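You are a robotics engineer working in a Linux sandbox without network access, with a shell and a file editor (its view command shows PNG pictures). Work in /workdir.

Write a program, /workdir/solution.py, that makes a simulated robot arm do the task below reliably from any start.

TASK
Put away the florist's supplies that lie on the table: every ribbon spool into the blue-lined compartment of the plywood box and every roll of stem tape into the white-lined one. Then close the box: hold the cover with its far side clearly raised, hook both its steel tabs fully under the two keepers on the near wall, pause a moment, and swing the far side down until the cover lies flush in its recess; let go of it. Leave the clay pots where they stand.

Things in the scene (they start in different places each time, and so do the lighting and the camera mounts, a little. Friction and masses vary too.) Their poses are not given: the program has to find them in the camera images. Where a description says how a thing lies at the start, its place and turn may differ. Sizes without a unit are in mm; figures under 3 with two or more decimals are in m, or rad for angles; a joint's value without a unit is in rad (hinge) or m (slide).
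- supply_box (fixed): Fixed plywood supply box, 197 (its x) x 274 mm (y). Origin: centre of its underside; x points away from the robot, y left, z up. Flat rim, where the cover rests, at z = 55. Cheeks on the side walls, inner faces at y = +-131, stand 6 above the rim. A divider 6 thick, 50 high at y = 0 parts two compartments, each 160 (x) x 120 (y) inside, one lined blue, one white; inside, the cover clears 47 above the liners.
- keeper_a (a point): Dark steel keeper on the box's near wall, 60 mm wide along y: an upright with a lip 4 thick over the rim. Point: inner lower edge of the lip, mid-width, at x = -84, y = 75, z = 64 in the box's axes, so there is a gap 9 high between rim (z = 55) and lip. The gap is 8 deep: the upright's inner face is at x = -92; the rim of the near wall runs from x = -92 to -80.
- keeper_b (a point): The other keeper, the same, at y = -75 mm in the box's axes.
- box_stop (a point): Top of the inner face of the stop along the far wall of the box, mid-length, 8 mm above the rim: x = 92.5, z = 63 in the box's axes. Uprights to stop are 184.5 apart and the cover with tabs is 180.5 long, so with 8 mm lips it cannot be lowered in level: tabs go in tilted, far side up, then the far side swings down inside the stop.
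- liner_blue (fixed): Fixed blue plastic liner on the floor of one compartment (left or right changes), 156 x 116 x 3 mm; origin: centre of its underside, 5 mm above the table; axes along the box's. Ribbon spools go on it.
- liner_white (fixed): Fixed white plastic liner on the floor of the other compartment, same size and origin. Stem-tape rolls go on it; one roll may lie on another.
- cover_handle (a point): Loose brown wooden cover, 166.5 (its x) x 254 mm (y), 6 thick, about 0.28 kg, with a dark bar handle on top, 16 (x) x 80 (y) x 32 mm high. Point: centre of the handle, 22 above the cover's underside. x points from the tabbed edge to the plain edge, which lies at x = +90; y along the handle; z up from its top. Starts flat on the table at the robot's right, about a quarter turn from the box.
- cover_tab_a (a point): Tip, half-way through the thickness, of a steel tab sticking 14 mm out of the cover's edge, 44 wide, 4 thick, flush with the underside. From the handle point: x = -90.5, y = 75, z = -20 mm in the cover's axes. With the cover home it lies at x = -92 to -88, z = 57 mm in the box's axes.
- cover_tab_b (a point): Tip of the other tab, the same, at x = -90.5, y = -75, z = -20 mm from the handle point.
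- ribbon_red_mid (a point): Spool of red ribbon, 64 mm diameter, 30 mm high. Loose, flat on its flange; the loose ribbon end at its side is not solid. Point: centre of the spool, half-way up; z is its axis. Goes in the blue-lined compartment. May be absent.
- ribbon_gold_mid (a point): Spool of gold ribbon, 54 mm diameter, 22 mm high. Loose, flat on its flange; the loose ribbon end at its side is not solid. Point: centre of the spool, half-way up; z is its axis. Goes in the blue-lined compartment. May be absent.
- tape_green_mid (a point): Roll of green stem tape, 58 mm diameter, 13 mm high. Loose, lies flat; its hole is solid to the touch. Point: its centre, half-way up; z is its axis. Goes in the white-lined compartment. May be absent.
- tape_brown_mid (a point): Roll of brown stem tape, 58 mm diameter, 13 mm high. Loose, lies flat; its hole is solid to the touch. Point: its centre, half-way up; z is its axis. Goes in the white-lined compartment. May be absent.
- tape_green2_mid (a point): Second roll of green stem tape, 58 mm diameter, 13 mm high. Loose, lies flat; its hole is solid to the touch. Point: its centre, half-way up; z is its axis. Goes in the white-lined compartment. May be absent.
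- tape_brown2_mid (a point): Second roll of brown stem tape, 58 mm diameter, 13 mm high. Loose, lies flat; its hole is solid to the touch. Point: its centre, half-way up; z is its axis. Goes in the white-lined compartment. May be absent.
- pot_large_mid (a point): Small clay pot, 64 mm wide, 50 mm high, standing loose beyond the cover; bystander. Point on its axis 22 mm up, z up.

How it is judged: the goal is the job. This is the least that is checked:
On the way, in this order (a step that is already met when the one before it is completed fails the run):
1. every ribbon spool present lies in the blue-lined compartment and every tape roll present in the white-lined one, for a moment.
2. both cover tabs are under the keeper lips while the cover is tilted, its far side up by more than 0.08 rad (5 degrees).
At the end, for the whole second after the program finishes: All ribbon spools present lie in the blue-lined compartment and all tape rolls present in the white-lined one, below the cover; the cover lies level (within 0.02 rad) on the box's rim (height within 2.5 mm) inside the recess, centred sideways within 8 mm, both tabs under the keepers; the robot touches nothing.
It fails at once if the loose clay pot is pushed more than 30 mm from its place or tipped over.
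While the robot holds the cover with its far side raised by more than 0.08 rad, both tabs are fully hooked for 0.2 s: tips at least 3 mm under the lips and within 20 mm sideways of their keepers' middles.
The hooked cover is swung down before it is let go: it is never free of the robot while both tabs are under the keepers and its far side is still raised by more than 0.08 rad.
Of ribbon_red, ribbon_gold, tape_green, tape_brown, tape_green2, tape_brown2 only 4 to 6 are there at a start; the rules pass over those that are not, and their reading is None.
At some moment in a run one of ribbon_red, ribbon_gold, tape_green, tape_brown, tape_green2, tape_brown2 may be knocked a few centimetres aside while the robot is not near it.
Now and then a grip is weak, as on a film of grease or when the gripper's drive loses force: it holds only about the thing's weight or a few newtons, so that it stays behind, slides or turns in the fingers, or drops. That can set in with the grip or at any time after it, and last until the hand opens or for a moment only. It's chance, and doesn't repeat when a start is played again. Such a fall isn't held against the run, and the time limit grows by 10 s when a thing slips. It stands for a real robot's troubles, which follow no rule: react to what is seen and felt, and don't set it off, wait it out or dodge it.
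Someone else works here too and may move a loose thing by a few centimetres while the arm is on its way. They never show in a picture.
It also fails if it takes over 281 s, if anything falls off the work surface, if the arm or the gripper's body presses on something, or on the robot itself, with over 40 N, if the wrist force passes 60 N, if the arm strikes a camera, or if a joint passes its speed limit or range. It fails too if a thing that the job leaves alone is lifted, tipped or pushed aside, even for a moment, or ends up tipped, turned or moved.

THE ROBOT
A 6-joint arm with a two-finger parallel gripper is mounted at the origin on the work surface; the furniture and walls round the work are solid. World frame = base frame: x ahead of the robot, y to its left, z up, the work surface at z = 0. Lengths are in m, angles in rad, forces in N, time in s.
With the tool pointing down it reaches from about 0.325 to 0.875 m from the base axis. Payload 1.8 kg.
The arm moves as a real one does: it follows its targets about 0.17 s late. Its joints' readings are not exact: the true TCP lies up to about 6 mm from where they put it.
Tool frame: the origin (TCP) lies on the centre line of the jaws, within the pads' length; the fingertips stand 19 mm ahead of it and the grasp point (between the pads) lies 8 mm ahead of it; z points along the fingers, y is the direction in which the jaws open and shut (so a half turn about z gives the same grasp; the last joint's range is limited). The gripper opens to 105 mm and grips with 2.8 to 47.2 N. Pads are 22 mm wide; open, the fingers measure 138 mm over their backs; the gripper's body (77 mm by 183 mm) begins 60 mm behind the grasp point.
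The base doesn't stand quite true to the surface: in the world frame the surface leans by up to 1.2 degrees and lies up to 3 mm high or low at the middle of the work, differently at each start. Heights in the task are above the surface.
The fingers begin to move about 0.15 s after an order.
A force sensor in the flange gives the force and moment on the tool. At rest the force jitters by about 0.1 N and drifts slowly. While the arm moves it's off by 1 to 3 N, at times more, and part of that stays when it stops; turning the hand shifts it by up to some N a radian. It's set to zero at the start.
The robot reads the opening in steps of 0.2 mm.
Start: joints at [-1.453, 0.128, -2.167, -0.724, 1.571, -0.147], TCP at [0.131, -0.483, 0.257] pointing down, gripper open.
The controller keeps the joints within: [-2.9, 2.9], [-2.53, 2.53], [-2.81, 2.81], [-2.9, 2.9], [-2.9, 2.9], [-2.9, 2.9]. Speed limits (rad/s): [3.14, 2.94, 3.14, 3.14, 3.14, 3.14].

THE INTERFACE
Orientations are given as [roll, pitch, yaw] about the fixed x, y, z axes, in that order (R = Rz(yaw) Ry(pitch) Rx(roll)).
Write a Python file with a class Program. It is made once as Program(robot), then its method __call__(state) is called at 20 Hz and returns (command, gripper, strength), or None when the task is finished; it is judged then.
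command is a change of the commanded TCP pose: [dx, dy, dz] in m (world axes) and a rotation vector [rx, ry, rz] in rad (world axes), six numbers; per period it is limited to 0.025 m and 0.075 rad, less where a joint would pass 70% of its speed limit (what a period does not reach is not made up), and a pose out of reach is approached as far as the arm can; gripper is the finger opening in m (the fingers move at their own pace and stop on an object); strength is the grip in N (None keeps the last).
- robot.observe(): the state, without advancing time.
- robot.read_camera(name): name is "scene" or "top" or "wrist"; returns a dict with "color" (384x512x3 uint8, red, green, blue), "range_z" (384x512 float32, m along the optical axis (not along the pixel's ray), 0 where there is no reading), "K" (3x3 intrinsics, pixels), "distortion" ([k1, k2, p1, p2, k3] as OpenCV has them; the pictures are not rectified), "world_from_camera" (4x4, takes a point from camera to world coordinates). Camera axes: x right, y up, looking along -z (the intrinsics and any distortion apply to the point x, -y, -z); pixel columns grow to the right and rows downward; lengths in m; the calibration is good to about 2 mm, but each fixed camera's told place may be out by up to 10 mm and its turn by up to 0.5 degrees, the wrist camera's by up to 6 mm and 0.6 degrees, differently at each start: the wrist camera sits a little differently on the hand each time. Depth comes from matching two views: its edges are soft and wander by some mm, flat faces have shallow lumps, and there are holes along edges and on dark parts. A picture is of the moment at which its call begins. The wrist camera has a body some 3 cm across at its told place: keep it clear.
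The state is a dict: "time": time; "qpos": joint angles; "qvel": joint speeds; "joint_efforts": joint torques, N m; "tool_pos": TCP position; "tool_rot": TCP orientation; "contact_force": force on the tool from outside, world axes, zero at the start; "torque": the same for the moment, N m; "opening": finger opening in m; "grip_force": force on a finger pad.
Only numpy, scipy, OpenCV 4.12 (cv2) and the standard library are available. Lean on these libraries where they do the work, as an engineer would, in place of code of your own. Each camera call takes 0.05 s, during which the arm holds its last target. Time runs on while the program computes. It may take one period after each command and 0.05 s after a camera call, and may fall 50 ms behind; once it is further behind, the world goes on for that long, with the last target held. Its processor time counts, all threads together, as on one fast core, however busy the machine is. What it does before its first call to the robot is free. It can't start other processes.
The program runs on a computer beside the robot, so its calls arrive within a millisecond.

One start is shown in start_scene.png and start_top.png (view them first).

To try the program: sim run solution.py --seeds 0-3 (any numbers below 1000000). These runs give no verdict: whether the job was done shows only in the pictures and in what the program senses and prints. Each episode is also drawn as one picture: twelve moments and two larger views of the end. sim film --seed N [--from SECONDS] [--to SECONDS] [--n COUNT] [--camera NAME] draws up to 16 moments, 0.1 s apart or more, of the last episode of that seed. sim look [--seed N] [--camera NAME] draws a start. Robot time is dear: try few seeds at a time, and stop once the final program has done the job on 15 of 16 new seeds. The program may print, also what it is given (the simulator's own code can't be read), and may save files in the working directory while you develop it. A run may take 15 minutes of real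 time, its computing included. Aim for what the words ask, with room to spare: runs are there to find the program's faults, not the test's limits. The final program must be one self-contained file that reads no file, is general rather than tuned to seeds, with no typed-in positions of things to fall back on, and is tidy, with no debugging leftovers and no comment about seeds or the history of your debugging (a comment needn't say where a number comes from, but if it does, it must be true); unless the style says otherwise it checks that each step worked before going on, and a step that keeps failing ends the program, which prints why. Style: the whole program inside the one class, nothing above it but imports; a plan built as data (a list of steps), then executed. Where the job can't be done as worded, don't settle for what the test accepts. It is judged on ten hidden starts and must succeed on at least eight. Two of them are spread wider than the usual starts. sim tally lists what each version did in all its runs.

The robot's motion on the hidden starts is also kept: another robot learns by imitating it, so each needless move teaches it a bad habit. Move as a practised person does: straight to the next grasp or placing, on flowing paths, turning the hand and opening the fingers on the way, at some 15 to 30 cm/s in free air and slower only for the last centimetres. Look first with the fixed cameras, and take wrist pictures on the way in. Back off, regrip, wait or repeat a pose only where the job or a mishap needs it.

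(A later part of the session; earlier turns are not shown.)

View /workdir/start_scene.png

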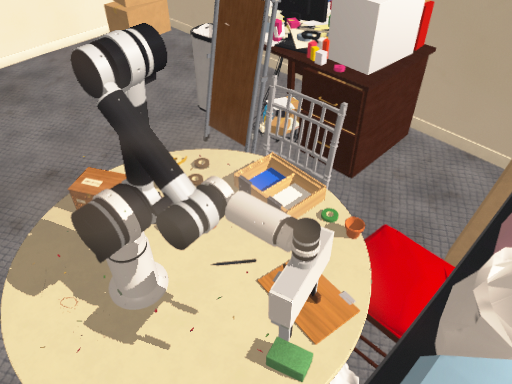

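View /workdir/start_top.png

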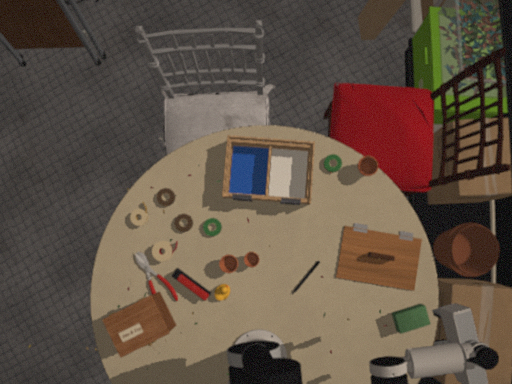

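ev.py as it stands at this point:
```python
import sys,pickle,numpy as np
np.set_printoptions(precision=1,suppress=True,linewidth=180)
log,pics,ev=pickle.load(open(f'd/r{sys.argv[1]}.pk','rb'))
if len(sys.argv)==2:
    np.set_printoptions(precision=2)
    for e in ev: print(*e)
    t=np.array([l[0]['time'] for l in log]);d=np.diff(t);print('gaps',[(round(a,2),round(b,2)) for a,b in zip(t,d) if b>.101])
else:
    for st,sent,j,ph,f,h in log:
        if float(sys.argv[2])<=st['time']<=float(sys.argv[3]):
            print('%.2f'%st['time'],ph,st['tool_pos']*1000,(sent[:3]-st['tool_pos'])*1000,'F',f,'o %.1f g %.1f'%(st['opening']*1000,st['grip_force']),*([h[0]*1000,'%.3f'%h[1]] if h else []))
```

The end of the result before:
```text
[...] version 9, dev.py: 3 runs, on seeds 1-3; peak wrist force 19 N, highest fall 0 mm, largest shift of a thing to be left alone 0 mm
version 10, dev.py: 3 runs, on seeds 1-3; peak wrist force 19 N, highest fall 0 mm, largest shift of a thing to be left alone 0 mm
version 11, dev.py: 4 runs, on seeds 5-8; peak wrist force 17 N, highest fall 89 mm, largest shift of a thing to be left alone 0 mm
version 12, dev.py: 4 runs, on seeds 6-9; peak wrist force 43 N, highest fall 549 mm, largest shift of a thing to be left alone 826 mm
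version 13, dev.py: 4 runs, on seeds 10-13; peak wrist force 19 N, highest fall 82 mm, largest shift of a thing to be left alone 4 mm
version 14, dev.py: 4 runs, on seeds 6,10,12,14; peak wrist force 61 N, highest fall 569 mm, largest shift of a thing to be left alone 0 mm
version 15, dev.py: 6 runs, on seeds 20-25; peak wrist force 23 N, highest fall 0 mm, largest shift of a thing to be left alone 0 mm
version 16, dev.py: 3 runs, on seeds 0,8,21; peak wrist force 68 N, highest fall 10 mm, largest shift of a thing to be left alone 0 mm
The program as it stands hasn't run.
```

```bash
cd /workdir && sed -n 1400,1420p solution.py; cat o.txt; python3 ev.py 0 | tail -50
```

```text
        mask = (redness > np.percentile(tint[wood], 25) - 0.05) & ~(height < -0.015)
        mask = cv2.morphologyEx(mask.astype(np.uint8), cv2.MORPH_OPEN, np.ones((5, 5)))
        soft = cv2.blur(mask.astype(np.float32), (5, 5))
        row, column = np.nonzero((mask > cv2.erode(mask, np.ones((3, 3)))) & ~hidden)
        out = -np.c_[cv2.Sobel(soft, -1, 1, 0)[row, column], cv2.Sobel(soft, -1, 0, 1)[row, column],
                     np.zeros(len(row))]
        out /= np.linalg.norm(out, axis=1, keepdims=True) + 1e-9
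        edge = np.c_[column * cell - reach, row * cell - reach, np.zeros(len(row))] + out * 1.4 * cell

        every = 1 + wood.sum() // 400
        points = np.vstack([self._apply(plane, edge), view.points[wood][::every]])
        normals = np.vstack([out @ plane[:3, :3].T, view.normals[wood][::every]])
        cover, info, face = self._register(points, normals, self.cover_faces,
                                           plane @ self._frame((0, 0, -self.COVER_TOP)), gates)
        if info[0, 0] < 40 or np.mean(face[len(edge):] >= 0) < 0.6:
            return None
        return cover
seed 0: ran (60.49 s)
  peaks (forces smoothed over 0.04 s; joint_speed as a share of its limit): {'wrist_N': 67.65, 'joint_speed': 0.44}; upsets: ['ribbon_red knocked at 51.7 s']
  printed:
    5.3 EDGE stem tape 9
    6.9 s, stow the stem tape: injected.
       found [18. 67. 21.] tilt 1 False
    16.9 s, stow the gold ribbon: it slipped out of the fingers.
       found [-186.  185.   22.] tilt 0 False
    20.6 EDGE gold ribbon 6
    22.2 s, stow the gold ribbon: injected.
       found [ 19. -72.  30.] tilt 1 False
    47.5 s, close the box: injected loose.
    53.6 s, close the box: the cover has shifted in the fingers.
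    53.8 s, close the box: it slipped out of the fingers.
    DROP hooked
    59.4 s, close the box: the hand met something.
    60.0 s, close the box: the hand met something.
    60.5 s, close the box: the hand met something.
    Stopped: could not close the box in 6 tries.
    ID 0231521a items 4
seed 8: ran (50.3 s)
  peaks (forces smoothed over 0.04 s; joint_speed as a share of its limit): {'wrist_N': 54.7, 'joint_speed': 0.56}; upsets: ['tape_green2 knocked at 20.6 s', 'ribbon_gold was moved 16 mm at 21.1 s']
  printed:
    4.8 EDGE stem tape 12
    6.3 s, stow the stem tape: injected.
       found [ 15. -58.  21.] tilt 1 False
    17.3 EDGE stem tape 7
    18.9 s, stow the stem tape: injected.
       found [-24. -72.  21.] tilt 1 True
    38.9 s, close the box: injected loose.
    DROP hooked
    47.8 s, close the box: the hand met something.
    48.4 s, close the box: the hand met something.
    48.9 s, close the box: the hand met something.
    48.9 s, close the box: the hand met something.
    49.0 s, close the box: the hand met something.
    Stopped: could not close the box in 6 tries.
    ID 02151c50 items 4
seed 21: stopped at 53.70 s: the force at the wrist passed 60 N (53.7 s)
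  peaks (forces smoothed over 0.04 s; joint_speed as a share of its limit): {'wrist_N': 65.57, 'joint_speed': 0.42}; upsets: ['ribbon_gold knocked at 41.8 s']
  printed:
    4.7 EDGE stem tape 6
    6.3 s, stow the stem tape: injected.
       found [ 18. -77.  21.] tilt 1 False
    17.2 EDGE stem tape 6
    18.9 s, stow the stem tape: injected.
       found [-21. -73.  21.] tilt 1 True
    43.8 s, close the box: injected loose.
    DROP hooked
    52.6 s, close the box: the hand met something.
    53.1 s, close the box: the hand met something.
seed 0 drawn, picture: /workdir/pics/film_63_0.png
seed 8 drawn, picture: /workdir/pics/film_63_8.png
seed 21 drawn, picture: /workdir/pics/film_63_21.png
3 run
39.7   box [530.2  -4.8   0.7] [ 0.69  0.31 -8.06]
39.7   disc 0.79 [-1.  0.  0.] dist 9
39.7   disc 0.98 [-0.  0. -0.] dist 164
40.85 _release
41.1 _check_placed
41.45   disc 0.98 [-1.   0.1 -0.1] dist 28
41.45 _find_cover
41.45 _take_cover
43.05   cover [-10.3   3.8   0.4] [0.33 0.13 0.82]
43.75   cover [ 0.5 -1.1  0.1] [ 0.11  0.03 -0.14]
44.4 _grip
44.85   gripped 15.9 tipz 11.1 [-0.3  0.1 -0.1] 44.99877333641052
44.85 _carry_cover
44.85 _unhook
47.45   cover [-0.1 -0.1 -0.2] [0.01 0.07 0.07]
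47.55 _hook
47.55 _back_off_cover
47.55 _unhook
50.4 _back_off
50.4 _release
50.8 _find_cover
51.2   cover [ 0.7  0.7 -1.8] [ 0.94 -3.18  0.03]
51.2 _take_cover
51.5   cover [-0.1  0.2  0.1] [-0.03 -0.01  0.13]
52.2   cover [-0.2 -0.3  0.1] [-0.07 -0.01 -0.14]
52.8 _grip
53.25   gripped 15.9 tipz 71.8 [-0.5  0.2 -0. ] 44.99906837940216
53.25 _carry_cover
53.25 _unhook
53.65   cover [ -0.1  -0.8 -17.2] [-0.02 -0.41  0.07]
53.65 _back_off_cover
53.65 _unhook
53.75 _back_off_cover
53.75 _back_off
53.8 _find_cover
54.1   cover [  2.1  -0.4 -17.3] [ 0.02 -0.53 -0.02]
54.1 _take_cover
54.4   cover [0.1 0.7 0. ] [0.04 0.09 0.13]
55.1   cover [-0.1 -0.1  0. ] [-0.08  0.02  0.01]
55.75 _grip
56.2   gripped 15.9 tipz 71.6 [ 0.  -0.6 -1.2] 44.99789535999298
56.2 _carry_cover
56.2 _unhook
56.6   cover [-0.6 -0.1 -0.2] [ 0.11 -0.    0.12]
56.7 _hook
59.4 _back_off_cover
59.4 _unhook
59.95 _back_off_cover
59.95 _unhook
gaps [(np.float64(0.0), np.float64(0.2))]
```

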